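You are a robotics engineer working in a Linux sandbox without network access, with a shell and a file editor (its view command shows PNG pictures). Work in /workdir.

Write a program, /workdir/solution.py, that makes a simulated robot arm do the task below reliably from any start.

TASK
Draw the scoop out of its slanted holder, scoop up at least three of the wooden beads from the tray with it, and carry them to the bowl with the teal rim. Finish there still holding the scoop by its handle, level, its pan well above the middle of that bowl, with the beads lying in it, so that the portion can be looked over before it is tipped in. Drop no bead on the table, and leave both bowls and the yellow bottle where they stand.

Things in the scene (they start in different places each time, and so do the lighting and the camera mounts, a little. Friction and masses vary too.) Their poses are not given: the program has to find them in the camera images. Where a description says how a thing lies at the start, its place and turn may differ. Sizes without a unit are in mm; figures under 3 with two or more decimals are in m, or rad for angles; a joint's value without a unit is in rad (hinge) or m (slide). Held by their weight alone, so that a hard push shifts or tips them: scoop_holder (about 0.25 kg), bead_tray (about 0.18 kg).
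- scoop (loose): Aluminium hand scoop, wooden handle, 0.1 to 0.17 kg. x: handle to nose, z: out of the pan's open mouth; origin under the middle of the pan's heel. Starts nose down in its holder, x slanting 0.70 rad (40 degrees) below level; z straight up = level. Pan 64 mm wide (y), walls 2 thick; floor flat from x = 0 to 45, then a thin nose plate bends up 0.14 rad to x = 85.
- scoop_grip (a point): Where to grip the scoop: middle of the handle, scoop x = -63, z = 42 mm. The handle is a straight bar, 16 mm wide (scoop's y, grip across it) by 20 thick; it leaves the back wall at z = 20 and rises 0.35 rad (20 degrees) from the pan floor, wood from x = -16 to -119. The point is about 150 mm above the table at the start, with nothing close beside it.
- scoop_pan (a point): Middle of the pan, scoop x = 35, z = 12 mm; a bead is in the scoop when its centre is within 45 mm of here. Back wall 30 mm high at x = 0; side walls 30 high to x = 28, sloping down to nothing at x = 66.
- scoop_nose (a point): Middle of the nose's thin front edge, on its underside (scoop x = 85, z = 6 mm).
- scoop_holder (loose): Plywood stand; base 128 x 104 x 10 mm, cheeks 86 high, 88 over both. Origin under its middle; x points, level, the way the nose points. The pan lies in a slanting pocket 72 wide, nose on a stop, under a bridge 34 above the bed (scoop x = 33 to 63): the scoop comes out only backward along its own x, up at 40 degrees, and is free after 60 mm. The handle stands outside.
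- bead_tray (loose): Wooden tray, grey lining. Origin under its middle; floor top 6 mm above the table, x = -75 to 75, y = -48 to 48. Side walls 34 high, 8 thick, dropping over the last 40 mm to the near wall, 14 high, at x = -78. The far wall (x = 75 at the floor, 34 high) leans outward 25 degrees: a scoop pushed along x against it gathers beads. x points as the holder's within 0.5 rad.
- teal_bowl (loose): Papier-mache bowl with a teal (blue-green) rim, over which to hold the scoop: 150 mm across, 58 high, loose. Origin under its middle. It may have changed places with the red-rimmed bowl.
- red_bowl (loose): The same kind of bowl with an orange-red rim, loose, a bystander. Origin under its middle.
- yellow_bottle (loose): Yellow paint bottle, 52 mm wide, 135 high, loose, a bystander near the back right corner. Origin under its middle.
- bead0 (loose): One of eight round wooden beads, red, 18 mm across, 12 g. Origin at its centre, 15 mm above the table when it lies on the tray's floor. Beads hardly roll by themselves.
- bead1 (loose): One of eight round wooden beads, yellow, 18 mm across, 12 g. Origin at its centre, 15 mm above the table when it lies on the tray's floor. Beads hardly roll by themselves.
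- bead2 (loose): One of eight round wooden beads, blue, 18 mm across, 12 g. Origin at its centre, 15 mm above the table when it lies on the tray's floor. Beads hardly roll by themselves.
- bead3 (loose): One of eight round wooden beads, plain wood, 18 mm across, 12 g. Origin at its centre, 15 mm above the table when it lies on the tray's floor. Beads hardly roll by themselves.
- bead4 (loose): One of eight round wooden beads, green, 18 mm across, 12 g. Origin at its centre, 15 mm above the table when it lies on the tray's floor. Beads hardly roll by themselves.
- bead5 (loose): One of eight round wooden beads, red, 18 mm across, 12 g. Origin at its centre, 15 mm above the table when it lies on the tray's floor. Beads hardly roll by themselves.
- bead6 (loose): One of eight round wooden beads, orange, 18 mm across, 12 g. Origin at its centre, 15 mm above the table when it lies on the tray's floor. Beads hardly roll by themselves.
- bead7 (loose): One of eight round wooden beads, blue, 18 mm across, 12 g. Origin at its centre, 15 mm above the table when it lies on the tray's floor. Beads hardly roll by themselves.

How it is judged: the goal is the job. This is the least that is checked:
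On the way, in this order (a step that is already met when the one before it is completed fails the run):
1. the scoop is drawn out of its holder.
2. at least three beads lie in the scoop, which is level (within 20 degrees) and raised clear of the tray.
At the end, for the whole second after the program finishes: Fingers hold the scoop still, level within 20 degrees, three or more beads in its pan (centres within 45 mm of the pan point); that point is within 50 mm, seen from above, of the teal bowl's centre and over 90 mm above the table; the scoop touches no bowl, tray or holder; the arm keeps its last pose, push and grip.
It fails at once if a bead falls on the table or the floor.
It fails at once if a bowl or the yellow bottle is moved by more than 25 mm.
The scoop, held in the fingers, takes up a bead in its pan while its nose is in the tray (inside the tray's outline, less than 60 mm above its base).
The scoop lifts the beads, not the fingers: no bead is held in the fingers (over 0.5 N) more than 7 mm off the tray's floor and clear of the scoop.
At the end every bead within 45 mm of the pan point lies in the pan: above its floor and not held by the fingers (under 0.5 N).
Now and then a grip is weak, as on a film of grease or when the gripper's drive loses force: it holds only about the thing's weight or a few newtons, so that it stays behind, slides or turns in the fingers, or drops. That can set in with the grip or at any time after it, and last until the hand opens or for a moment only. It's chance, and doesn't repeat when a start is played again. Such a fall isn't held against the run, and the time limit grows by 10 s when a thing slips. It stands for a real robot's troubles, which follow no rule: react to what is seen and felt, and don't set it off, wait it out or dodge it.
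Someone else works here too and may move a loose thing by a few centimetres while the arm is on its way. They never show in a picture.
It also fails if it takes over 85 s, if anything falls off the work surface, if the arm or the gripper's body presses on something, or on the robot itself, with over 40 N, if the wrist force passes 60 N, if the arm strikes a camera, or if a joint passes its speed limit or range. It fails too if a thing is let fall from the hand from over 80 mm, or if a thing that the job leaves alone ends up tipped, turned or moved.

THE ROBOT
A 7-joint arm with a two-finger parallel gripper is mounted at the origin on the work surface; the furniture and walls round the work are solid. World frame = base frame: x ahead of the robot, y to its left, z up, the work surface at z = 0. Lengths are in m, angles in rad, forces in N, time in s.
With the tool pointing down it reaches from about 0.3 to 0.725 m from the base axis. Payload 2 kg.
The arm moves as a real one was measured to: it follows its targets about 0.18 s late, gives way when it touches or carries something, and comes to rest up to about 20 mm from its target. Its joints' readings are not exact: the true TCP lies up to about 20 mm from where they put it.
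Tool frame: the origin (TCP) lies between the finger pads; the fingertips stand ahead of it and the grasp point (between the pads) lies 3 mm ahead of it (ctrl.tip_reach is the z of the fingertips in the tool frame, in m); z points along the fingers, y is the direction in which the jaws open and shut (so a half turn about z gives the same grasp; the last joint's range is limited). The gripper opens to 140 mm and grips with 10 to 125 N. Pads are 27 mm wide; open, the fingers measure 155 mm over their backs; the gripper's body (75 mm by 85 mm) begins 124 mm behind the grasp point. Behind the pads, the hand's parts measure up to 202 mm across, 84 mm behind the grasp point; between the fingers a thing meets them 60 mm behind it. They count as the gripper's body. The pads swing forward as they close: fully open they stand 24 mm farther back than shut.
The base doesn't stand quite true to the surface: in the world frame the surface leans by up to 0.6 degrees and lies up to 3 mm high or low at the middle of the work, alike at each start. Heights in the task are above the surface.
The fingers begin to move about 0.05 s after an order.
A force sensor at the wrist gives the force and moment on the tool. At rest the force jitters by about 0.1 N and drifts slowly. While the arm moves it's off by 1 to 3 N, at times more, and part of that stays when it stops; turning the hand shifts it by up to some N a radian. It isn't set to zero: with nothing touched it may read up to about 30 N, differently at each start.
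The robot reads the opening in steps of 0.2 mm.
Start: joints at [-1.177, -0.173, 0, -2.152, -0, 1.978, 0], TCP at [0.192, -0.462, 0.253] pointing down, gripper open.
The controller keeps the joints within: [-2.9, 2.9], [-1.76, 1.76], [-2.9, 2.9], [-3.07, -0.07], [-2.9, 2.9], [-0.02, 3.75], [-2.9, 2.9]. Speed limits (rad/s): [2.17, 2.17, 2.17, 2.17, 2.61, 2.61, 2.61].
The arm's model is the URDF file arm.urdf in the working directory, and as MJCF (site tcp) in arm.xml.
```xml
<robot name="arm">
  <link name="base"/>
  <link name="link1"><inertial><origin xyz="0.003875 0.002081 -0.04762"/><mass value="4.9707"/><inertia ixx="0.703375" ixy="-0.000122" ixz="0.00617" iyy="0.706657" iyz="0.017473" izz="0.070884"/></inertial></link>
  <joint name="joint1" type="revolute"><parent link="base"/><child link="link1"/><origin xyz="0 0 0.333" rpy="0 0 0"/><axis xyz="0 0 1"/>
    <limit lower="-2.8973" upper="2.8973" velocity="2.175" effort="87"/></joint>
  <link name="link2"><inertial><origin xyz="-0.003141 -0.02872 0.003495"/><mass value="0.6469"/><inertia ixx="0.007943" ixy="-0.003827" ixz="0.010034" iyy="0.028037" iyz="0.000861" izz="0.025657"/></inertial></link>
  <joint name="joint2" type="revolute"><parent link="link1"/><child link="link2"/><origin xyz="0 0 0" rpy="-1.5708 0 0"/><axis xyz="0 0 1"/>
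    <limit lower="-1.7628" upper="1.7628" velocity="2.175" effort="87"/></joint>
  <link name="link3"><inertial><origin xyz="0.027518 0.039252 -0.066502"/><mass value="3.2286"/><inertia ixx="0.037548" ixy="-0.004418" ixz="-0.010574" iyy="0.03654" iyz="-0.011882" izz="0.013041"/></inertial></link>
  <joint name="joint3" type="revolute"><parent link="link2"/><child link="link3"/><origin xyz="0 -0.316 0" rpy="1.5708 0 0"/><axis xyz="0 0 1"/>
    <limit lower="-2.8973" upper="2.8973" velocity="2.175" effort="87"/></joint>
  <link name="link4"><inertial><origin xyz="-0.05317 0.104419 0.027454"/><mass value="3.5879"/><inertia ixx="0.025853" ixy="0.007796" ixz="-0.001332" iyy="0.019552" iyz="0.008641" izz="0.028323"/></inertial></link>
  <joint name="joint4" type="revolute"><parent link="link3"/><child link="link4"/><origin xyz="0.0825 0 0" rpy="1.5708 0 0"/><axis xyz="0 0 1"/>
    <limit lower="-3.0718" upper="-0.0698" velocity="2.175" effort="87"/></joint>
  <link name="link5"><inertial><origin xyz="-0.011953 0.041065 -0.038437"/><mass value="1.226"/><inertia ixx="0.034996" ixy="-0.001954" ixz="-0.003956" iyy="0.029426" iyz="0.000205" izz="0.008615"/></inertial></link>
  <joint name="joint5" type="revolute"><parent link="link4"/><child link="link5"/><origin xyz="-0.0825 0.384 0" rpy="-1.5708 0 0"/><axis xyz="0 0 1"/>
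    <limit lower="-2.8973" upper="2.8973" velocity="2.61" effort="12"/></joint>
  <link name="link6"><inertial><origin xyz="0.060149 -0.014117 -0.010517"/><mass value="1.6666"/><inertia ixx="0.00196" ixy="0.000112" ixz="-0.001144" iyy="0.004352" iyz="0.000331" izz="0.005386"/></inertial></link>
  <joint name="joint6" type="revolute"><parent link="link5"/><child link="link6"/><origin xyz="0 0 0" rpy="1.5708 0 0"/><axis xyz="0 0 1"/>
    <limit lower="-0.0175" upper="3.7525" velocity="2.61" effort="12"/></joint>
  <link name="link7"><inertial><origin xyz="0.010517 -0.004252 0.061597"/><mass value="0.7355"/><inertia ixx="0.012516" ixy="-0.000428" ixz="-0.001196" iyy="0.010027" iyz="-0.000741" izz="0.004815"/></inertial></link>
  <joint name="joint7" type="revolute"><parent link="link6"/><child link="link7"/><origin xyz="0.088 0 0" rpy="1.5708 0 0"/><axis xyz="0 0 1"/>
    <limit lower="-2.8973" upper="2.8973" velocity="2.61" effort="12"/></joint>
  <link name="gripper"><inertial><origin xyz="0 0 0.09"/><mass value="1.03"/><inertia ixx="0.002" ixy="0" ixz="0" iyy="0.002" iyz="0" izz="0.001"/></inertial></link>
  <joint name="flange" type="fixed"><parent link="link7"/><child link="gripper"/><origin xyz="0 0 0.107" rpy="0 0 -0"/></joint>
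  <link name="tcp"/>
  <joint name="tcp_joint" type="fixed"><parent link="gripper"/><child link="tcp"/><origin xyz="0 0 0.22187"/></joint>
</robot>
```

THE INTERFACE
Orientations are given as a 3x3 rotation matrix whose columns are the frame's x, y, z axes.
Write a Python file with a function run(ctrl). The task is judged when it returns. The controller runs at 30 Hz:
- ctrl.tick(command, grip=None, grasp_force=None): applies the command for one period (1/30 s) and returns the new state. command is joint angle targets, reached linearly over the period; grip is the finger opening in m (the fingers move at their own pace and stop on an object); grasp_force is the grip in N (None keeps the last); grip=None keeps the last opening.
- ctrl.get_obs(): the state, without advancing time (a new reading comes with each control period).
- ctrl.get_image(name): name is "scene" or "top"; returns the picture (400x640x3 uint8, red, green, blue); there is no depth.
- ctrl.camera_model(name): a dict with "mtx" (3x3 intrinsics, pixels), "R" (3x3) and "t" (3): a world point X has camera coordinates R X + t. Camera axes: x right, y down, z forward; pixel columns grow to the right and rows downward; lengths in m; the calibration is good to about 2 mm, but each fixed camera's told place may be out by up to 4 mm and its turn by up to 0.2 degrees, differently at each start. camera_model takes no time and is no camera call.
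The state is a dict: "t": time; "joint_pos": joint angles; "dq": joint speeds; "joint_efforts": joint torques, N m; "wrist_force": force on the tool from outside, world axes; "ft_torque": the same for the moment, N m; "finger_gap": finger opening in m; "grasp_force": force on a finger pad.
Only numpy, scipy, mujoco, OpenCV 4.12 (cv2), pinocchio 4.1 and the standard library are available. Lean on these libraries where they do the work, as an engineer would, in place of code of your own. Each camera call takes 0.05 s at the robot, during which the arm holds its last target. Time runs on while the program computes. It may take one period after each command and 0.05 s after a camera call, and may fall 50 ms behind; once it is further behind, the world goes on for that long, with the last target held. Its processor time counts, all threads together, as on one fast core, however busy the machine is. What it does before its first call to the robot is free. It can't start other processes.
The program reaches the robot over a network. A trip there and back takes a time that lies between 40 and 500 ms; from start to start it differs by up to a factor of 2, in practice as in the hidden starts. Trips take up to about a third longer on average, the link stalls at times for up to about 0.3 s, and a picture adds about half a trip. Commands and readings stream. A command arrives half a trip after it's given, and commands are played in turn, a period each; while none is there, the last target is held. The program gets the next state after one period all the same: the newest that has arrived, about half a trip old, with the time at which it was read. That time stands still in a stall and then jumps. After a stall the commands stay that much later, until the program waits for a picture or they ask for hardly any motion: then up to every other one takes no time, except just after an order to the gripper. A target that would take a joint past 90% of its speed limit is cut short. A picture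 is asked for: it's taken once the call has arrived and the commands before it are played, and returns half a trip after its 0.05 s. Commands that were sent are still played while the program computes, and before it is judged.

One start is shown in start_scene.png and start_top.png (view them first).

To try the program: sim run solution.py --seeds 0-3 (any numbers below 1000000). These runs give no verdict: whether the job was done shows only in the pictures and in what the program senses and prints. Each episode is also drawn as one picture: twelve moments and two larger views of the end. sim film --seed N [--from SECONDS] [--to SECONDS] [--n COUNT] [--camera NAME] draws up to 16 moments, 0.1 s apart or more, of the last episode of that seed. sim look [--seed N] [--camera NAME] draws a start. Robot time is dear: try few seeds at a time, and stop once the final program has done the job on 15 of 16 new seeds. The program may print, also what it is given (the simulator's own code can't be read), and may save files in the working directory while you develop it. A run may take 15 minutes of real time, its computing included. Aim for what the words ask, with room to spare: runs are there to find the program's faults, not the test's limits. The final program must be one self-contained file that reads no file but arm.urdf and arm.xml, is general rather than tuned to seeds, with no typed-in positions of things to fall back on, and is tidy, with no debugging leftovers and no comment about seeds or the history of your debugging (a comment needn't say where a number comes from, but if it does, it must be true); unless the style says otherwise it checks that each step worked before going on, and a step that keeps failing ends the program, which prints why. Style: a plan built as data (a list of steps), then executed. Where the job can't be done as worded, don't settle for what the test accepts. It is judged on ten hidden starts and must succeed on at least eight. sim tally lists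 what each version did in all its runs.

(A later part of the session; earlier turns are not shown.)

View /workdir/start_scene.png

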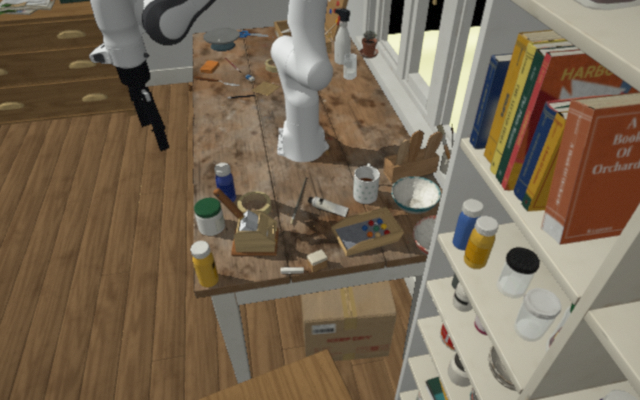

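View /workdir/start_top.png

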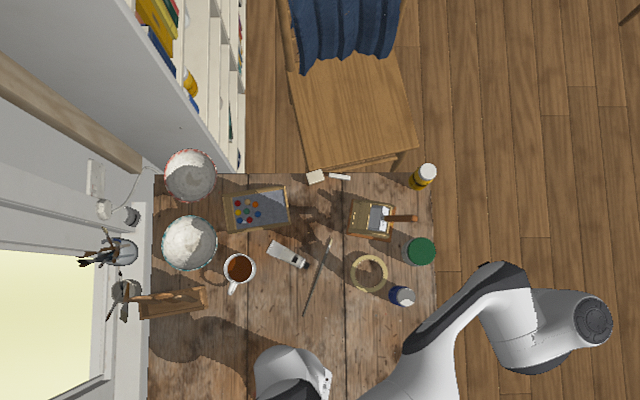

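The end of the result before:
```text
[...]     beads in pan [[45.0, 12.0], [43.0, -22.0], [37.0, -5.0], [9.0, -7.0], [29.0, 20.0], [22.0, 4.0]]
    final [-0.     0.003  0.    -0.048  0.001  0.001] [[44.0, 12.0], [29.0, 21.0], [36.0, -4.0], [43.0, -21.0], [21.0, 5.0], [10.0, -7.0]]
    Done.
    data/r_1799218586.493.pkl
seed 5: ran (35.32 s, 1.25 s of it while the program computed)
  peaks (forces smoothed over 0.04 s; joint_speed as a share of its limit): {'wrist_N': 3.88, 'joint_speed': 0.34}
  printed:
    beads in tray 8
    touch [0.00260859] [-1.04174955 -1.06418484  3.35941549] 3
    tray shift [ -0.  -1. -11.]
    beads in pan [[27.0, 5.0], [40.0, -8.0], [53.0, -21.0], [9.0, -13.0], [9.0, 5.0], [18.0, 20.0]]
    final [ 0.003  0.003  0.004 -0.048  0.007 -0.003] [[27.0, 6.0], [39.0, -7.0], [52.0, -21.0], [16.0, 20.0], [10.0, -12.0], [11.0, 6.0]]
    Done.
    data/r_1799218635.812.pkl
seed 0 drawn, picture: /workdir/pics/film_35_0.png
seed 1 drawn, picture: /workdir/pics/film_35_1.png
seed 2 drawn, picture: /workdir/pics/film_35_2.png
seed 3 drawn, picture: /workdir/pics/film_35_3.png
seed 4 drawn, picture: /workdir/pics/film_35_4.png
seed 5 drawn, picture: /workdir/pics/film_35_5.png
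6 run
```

```bash
cd /workdir; export OPENBLAS_NUM_THREADS=1; python dev/show.py 1; cp /tmp/a.png /tmp/a1.png; cp /tmp/b.png /tmp/b1.png; for s in 0 3 5; do python dev/show.py $s; done;  python dev/show.py 4 17 34
```

View /tmp/a1.png

View /tmp/a.png

View /tmp/b.png

```text
survey 0.0 | sight the hand 0.8 | approach 4.3 | straddle 6.3 | grip 8.2
  0.4 survey           holder:0.95 scoop:0.96 tray:0.85 hand [0. 0. 0.] scoop [-4.6 -1.7 -0.2  2.9  1.8 84.2] play [ 0.1 -0.2  0.3  1.5 -6.4 -3.6]
  4.0 sight the hand   holder:0.97 scoop:0.98 left:0.88 right:0.96 hand [ 1.8 12.9 -0.6] scoop [ 0.4 -0.7  0.1  1.8 -0.3 -2.1] play [ 0.1 -0.2  0.3  2.3 -8.9 -4.5]
  6.3 approach         holder:0.93 scoop:0.95 left:0.87 right:0.95 hand [-0.7  0.7 -1.5] scoop [-0.  -0.1  0.   0.8  0.3 -1.4] play [ 0.1 -0.1  0.2  3.4 -9.8 -6. ]
  8.2 straddle         holder:0.94 scoop:0.92 left:0.00 right:1.00 hand [-0.4 -0.1 -0.1] scoop [ 0.1  0.2 -0.  -0.  -0.3 -1.2] play [ 0.  -0.   0.3  4.2 -9.8 -7.7]
survey 0.0 | sight the hand 0.9 | approach 4.5 | straddle 6.6 | grip 8.5 | draw 9.9 | sight the tray 12.8 | lower 16.1 | touch down 18.4 | stroke 21.2 | lift 25.8 | carry 28.9 | present 31.8
  0.5 survey           holder:0.88 scoop:0.90 tray:0.84 hand [0. 0. 0.] scoop [  5.1 -13.7   2.    4.1   3.2 -47.1] play [ 0.6 -0.3  0.5  0.9 -8.5 -0.7]
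  4.1 sight the hand   holder:0.88 scoop:0.90 left:0.68 right:0.77 hand [ 1.4 12.6  0.5] scoop [ 0.9 -0.7  0.1  1.4 -0.2 -3.6] play [  0.6  -0.1   0.6   1.6 -10.9  -2.7]
  6.6 approach         holder:0.83 scoop:0.81 left:0.00 right:0.92 hand [-0.1  1.2 -1.3] scoop [ 0.4 -0.  -0.2 -0.   0.8 -2.2] play [  0.6  -0.2   0.4   2.1 -11.   -2.9]
  8.5 straddle         holder:0.81 scoop:0.78 left:0.00 right:0.76 hand [-0.1  0.1 -0.1] scoop [ 0.1 -0.  -0.2 -0.4  0.5 -2.7] play [  0.6  -0.2   0.3   2.4 -10.8  -3.3]
 12.8 draw             scoop:0.82 left:0.00 right:0.82 hand [-0.9  0.3 -0.8] scoop [-0.8  0.3  0.6  1.1  1.6 -3.8] play [-0.9  0.   0.9  1.4  1.6  0.2]
 15.8 sight the tray   scoop:0.89 left:0.78 right:0.76 tray:0.84 hand [ 1.6 -0.5  1.1] scoop [  3.2  -1.3   2.2   0.5   1.7 -10.6] play [-1.3 -0.1  2.1  2.3  6.  -4.5]
 18.4 lower            scoop:0.72 left:0.00 right:0.89 tray:0.66 hand [0.2 0.2 0.3] scoop [ 0.2 -0.  -0.2 -1.8  0.6 -0.6] play [-1.3 -0.2  1.8  3.   8.2 -4.6]
 28.4 lift             scoop:0.80 left:0.83 right:0.84 tray:0.92 hand [ 0.7 -0.3  1.3] scoop [0.6 0.1 1.8 2.3 1.  1.2] play [-0.8 -0.2  1.9  5.3 10.2 -3.3]
 33.1 present          scoop:0.57 left:0.86 right:0.58 hand [-0.  -0.9 -0.5] scoop [ 0.2 -0.6  0.1  5.8 -0.6 -1.3] play [-0.8 -0.2  1.7  5.6  4.3 -3.5]
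survey 0.0 | sight the hand 1.0 | approach 4.8 | straddle 7.0 | grip 9.1 | draw 10.5 | sight the tray 13.5 | lower 16.9 | touch down 19.4 | stroke 22.5 | lift 27.2 | carry 30.1 | present 33.2
  0.5 survey           holder:0.89 scoop:0.90 tray:0.83 hand [0. 0. 0.] scoop [-8.7 -2.4  0.6 -2.5  2.  72.2] play [ 0.1 -0.2  0.5  1.2 -3.3 -0.9]
  4.3 sight the hand   holder:0.88 scoop:0.90 left:0.86 right:0.88 hand [ 2.6 10.6  0.6] scoop [-0.1 -0.4 -0.1 -1.6 -0.3 -1.3] play [ 0.2 -0.3  0.7  2.5 -2.7 -0.6]
  7.0 approach         holder:0.72 scoop:0.72 left:0.97 right:0.83 hand [-0.4 -0.1 -0.4] scoop [ 0.   0.2 -0.   0.5  0.3 -2.8] play [ 0.1 -0.3  0.8  3.2 -3.  -1.7]
  9.1 straddle         holder:0.68 scoop:0.77 left:0.31 right:0.85 hand [-1.1 -0.6 -0.6] scoop [-0.   0.3 -0.1 -0.2  0.1 -4. ] play [ 0.2 -0.3  0.9  4.1 -2.6 -2.9]
 13.5 draw             scoop:0.77 left:1.00 right:0.99 hand [-0.2  0.3 -0.5] scoop [ 0.4 -0.7  1.2 -5.5 -5.   1. ] play [-1.8  0.1  1.6 -1.9  8.4 -0.1]
 16.5 sight the tray   scoop:0.88 left:0.68 right:0.82 tray:0.84 hand [-0.   0.3 -0. ] scoop [ 0.  -0.9  0.7  1.9  6.2 -2.8] play [-2.9  0.   2.5  2.2  9.6 -2.1]
 19.4 lower            scoop:0.85 left:0.67 right:0.98 tray:0.69 hand [-1.8 -0.4 -0.9] scoop [-2.3 -1.5 -1.1  0.4  7.6 -3.6] play [-3.8  0.   2.1  6.2 12.3 -1.9]
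 29.7 lift             scoop:0.86 left:0.88 right:0.87 tray:0.94 hand [ 0.3 -0.2  0.5] scoop [ 0.4  0.   0.9  1.5 -0.3  0.3] play [-3.5 -0.   2.2  6.7 14.1 -1.3]
 34.4 present          scoop:0.74 left:0.96 right:0.94 hand [-0.4  0.4  0.1] scoop [-0.5  0.4  0.9  3.9  0.6  0.1] play [-3.6 -0.   2.4  6.9 11.1 -1.9]
survey 0.0 | sight the hand 1.1 | approach 4.5 | straddle 6.5 | grip 9.3 | draw 10.6 | sight the tray 13.6 | lower 16.5 | touch down 18.7 | stroke 21.6 | lift 26.3 | carry 29.2 | present 32.2
  0.7 survey           holder:0.91 scoop:0.94 tray:0.78 hand [0. 0. 0.] scoop [  4.8  -2.1   0.2  -0.5  -0.5 -44.3] play [ 0.3  0.4  0.3 -0.1 -2.9 -3. ]
  4.1 sight the hand   holder:0.93 scoop:0.91 left:0.88 right:0.90 hand [ 0.7 10.4  0.3] scoop [ 0.6 -0.2 -0.4  0.5  0.6 -4.6] play [ 0.5  0.5  0.2  0.5 -4.3 -4.2]
  6.5 approach         holder:0.86 scoop:0.91 left:0.00 right:0.95 hand [ 0.2  0.7 -0.7] scoop [ 0.4  0.1 -0.  -0.2  0.7  1.4] play [ 0.5  0.6  0.1  1.5 -4.8 -5.3]
  8.5 straddle         holder:0.90 scoop:0.88 left:0.00 right:0.99 hand [0.3 0.4 0.2] scoop [ 0.2 -0.  -0.1 -0.8  0.3  0.9] play [ 0.5  0.7  0.   2.2 -4.7 -6.7]
 13.6 draw             scoop:0.81 left:0.00 right:1.00 hand [-1.4  0.9 -1.5] scoop [-2.   1.3  1.8 -0.7  3.5  1.9] play [-1.9  0.1  2.9 -1.   5.2  3.1]
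 16.1 sight the tray   scoop:0.90 left:0.75 right:0.81 tray:0.79 hand [ 1.9 -0.9  1.1] scoop [ 3.4 -1.8  2.7  2.6 -3.2 -9.5] play [-2.2 -0.2  4.1 -2.9  6.  -1.3]
 18.7 lower            scoop:0.79 left:0.88 right:1.00 tray:0.65 hand [-0.9 -0.  -0.2] scoop [-1.3 -0.8 -0.8 -4.3  3.5 -0.9] play [-2.5 -0.2  4.  -2.4 11.3 -2.2]
 28.8 lift             scoop:0.87 left:0.70 right:0.78 tray:0.94 hand [ 0.1 -0.2  0.2] scoop [ 0.4 -0.1  0.7  2.2 -0.6 -1.5] play [-2.3 -0.2  4.1 -2.4 13.4 -2.8]
 33.4 present          scoop:0.61 left:0.87 right:0.88 hand [-0.7 -0.2 -0.7] scoop [-1.  -0.4 -1.   1.7  1.2  0.9] play [-2.6 -0.2  3.6 -2.4 12.7 -2.1]
survey 0.0 | sight the hand 1.1 | approach 4.9 | straddle 7.1 | grip 10.2 | draw 11.5 | sight the tray 14.6 | lower 17.9 | touch down 20.2 | stroke 23.4 | lift 27.9 | carry 31.1 | present 34.1
  0.6 survey           holder:0.94 scoop:0.89 tray:0.86 hand [0. 0. 0.] scoop [ 10.8  -6.2   0.3   0.6   3.7 -88.3] play [ 0.4 -0.3  0.4  0.7 -4.7  0.1]
  4.3 sight the hand   holder:0.94 scoop:0.90 left:0.84 right:0.84 hand [-2.3 10.6  0.3] scoop [ 1.3 -0.5 -0.2  1.1 -0.7 -1.6] play [ 0.5 -0.1  0.4  1.1 -6.9 -1.8]
  7.1 approach         holder:0.98 scoop:0.71 left:0.92 right:0.68 hand [ 0.4  0.7 -0.2] scoop [ 0.7 -0.3 -0.2  0.2 -0.1 -1.5] play [ 0.5 -0.   0.3  1.6 -7.5 -3.2]
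  9.2 straddle         holder:0.96 scoop:0.70 left:0.82 right:0.81 hand [0.  0.4 0.1] scoop [ 0.   0.1 -0.3  0.4  0.3  0.4] play [ 0.5  0.   0.2  1.9 -8.3 -3.9]
 14.6 draw             scoop:0.76 left:0.86 right:0.74 hand [-1.2  0.8 -1.4] scoop [-1.   3.3  1.1 12.3  2.  -2.1] play [-0.2  0.   1.9  1.8 -7.4  1. ]
 17.3 sight the tray   scoop:0.89 left:0.75 right:0.78 tray:0.86 hand [ 0.3 -0.6  0.1] scoop [  2.4  -1.9   1.9  -0.1  -0.3 -12.1] play [-1.3 -0.2  3.9  1.1 -5.2 -5. ]
 20.2 lower            scoop:0.74 left:0.00 right:0.51 tray:0.65 hand [0.1 0.3 0.1] scoop [ 0.  -0.1 -0.  -3.   2.6 -1.1] play [-1.5 -0.2  4.1  3.5 -1.7 -4.8]
 30.6 lift             scoop:0.88 left:0.78 right:0.75 tray:0.98 hand [ 0.8 -0.6  1.9] scoop [ 1.4 -0.5  2.6  0.8 -0.5 -3.2] play [-1.1 -0.3  4.6  3.8  4.1 -5.4]
 35.5 present          scoop:0.71 left:0.00 right:0.70 hand [-0.2  0.5  1. ] scoop [-0.3  0.2  1.7  0.8  0.5  0.3] play [-1.5 -0.3  5.2  3.6  5.1 -5.1]
```

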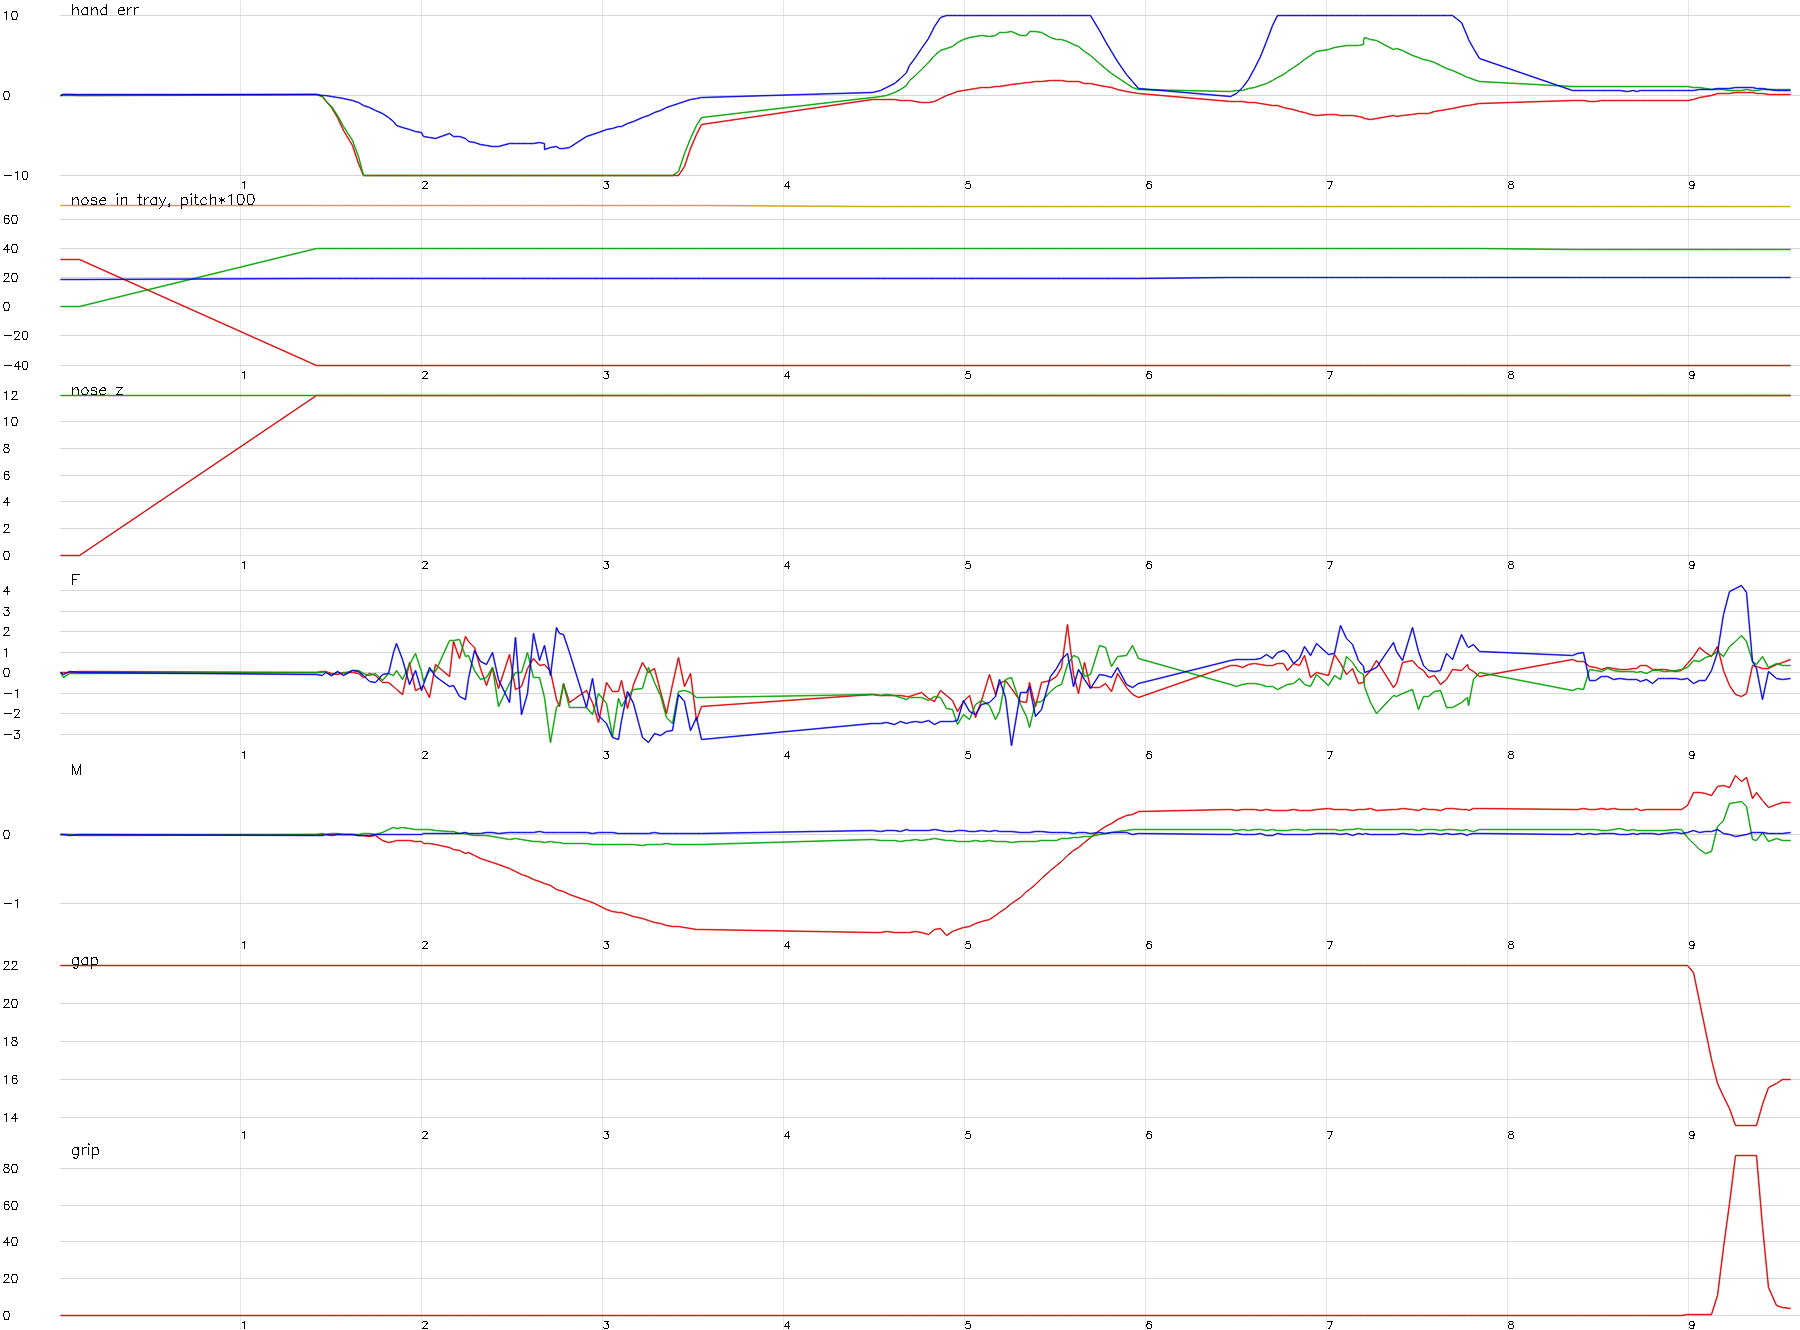

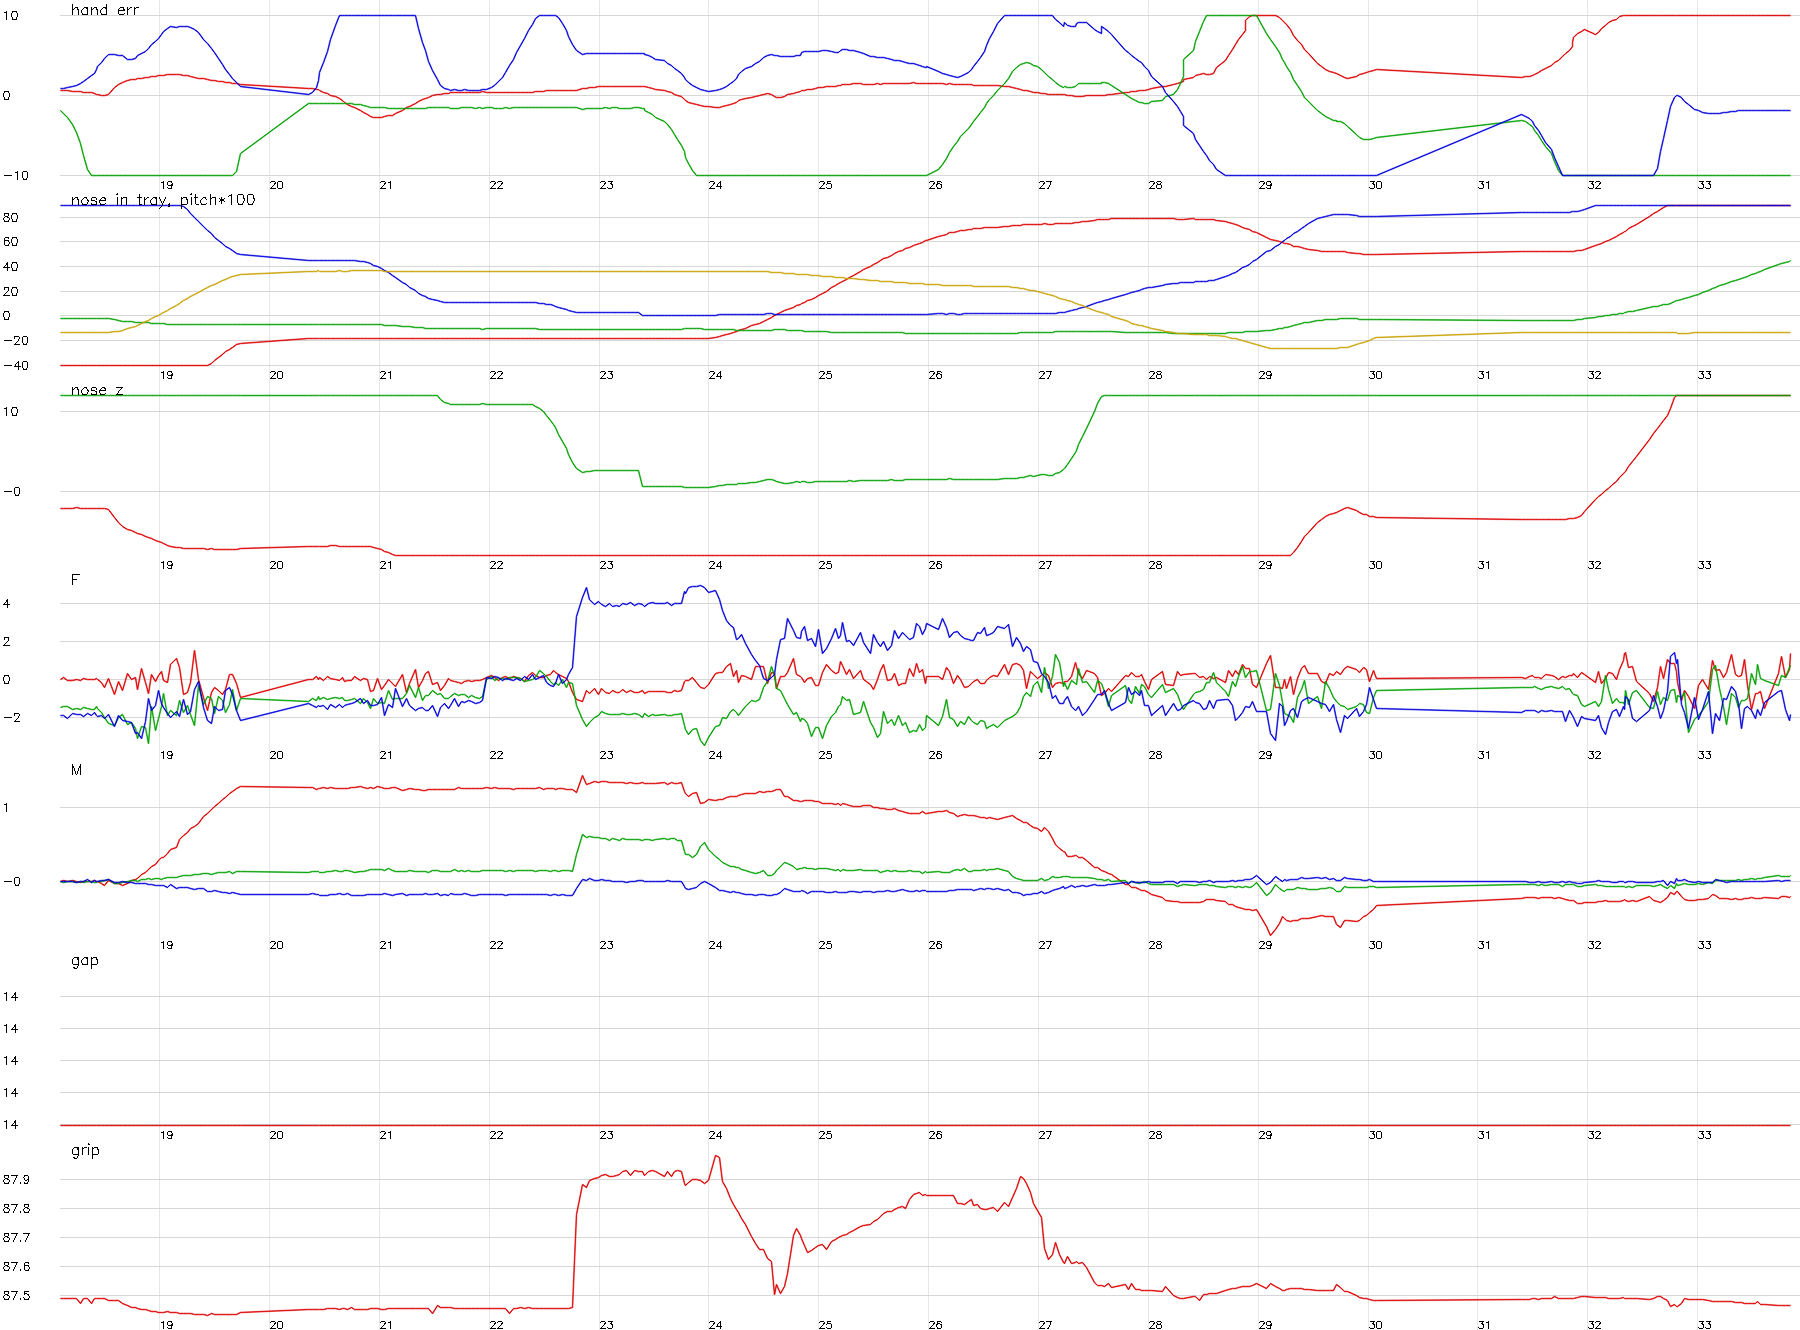

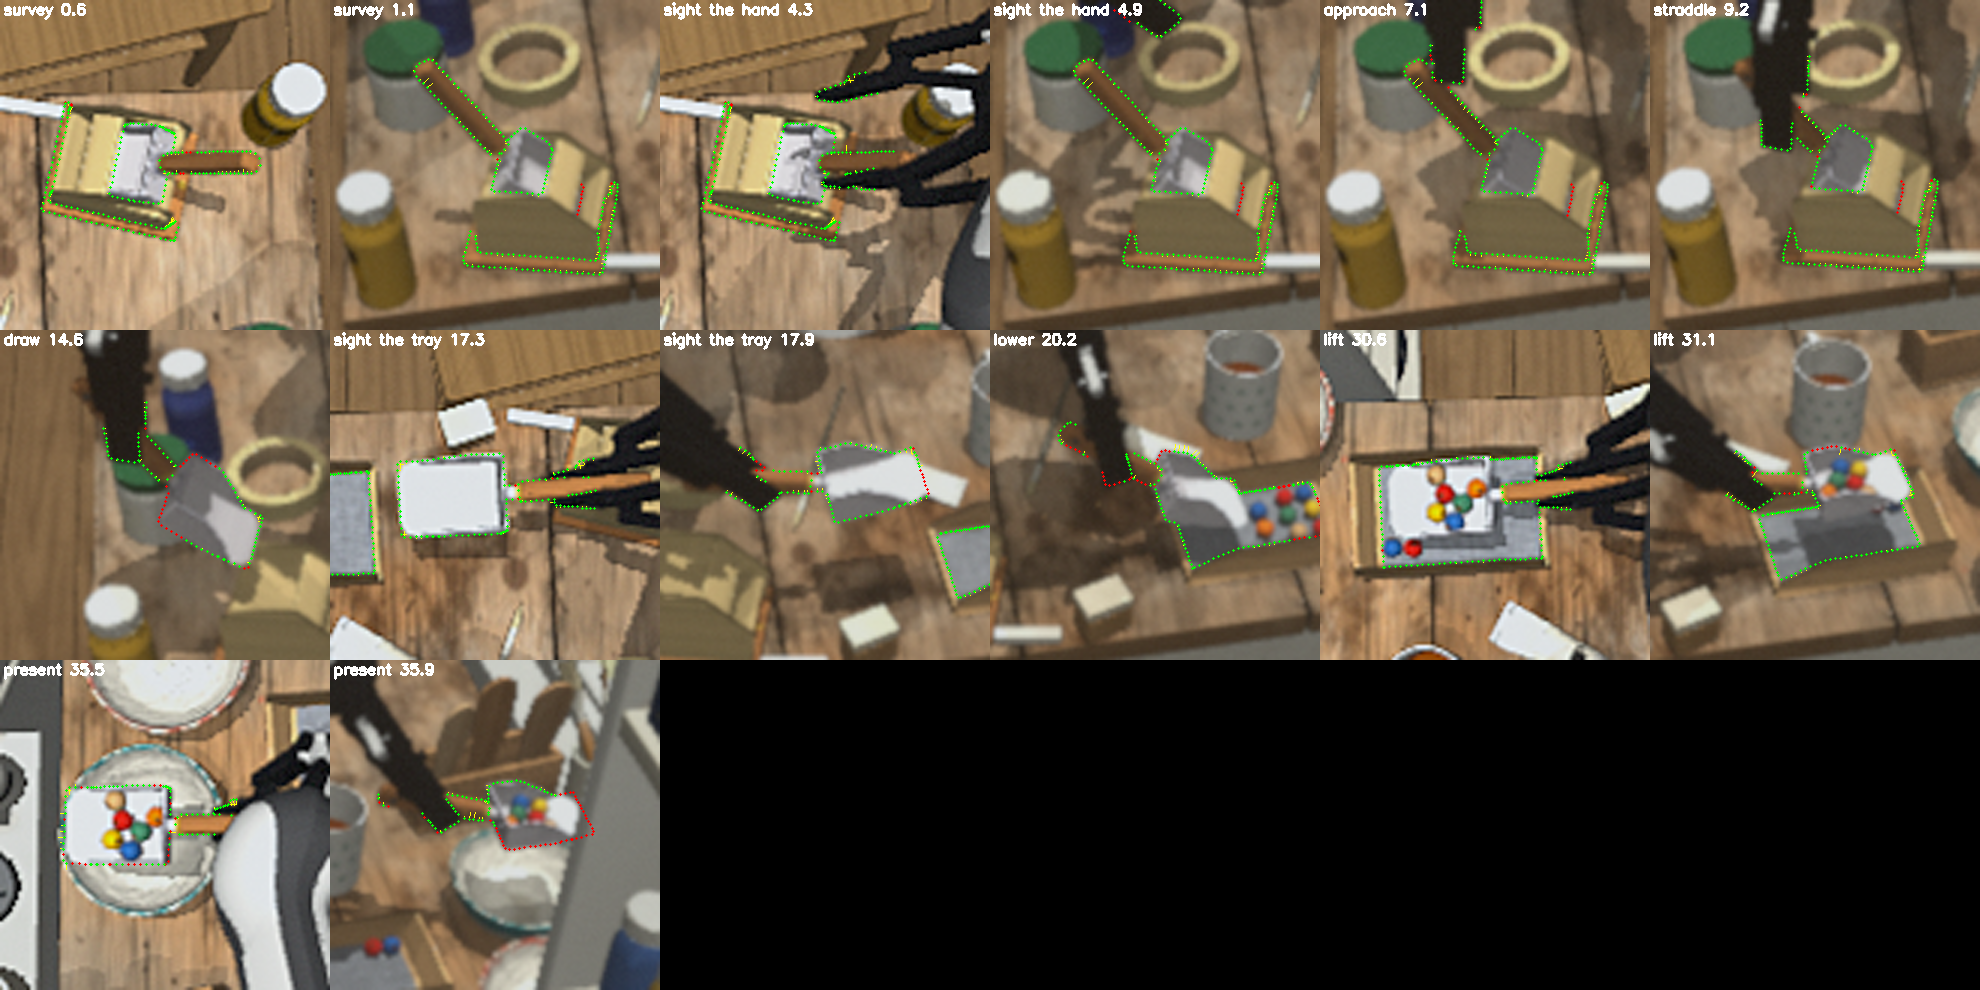

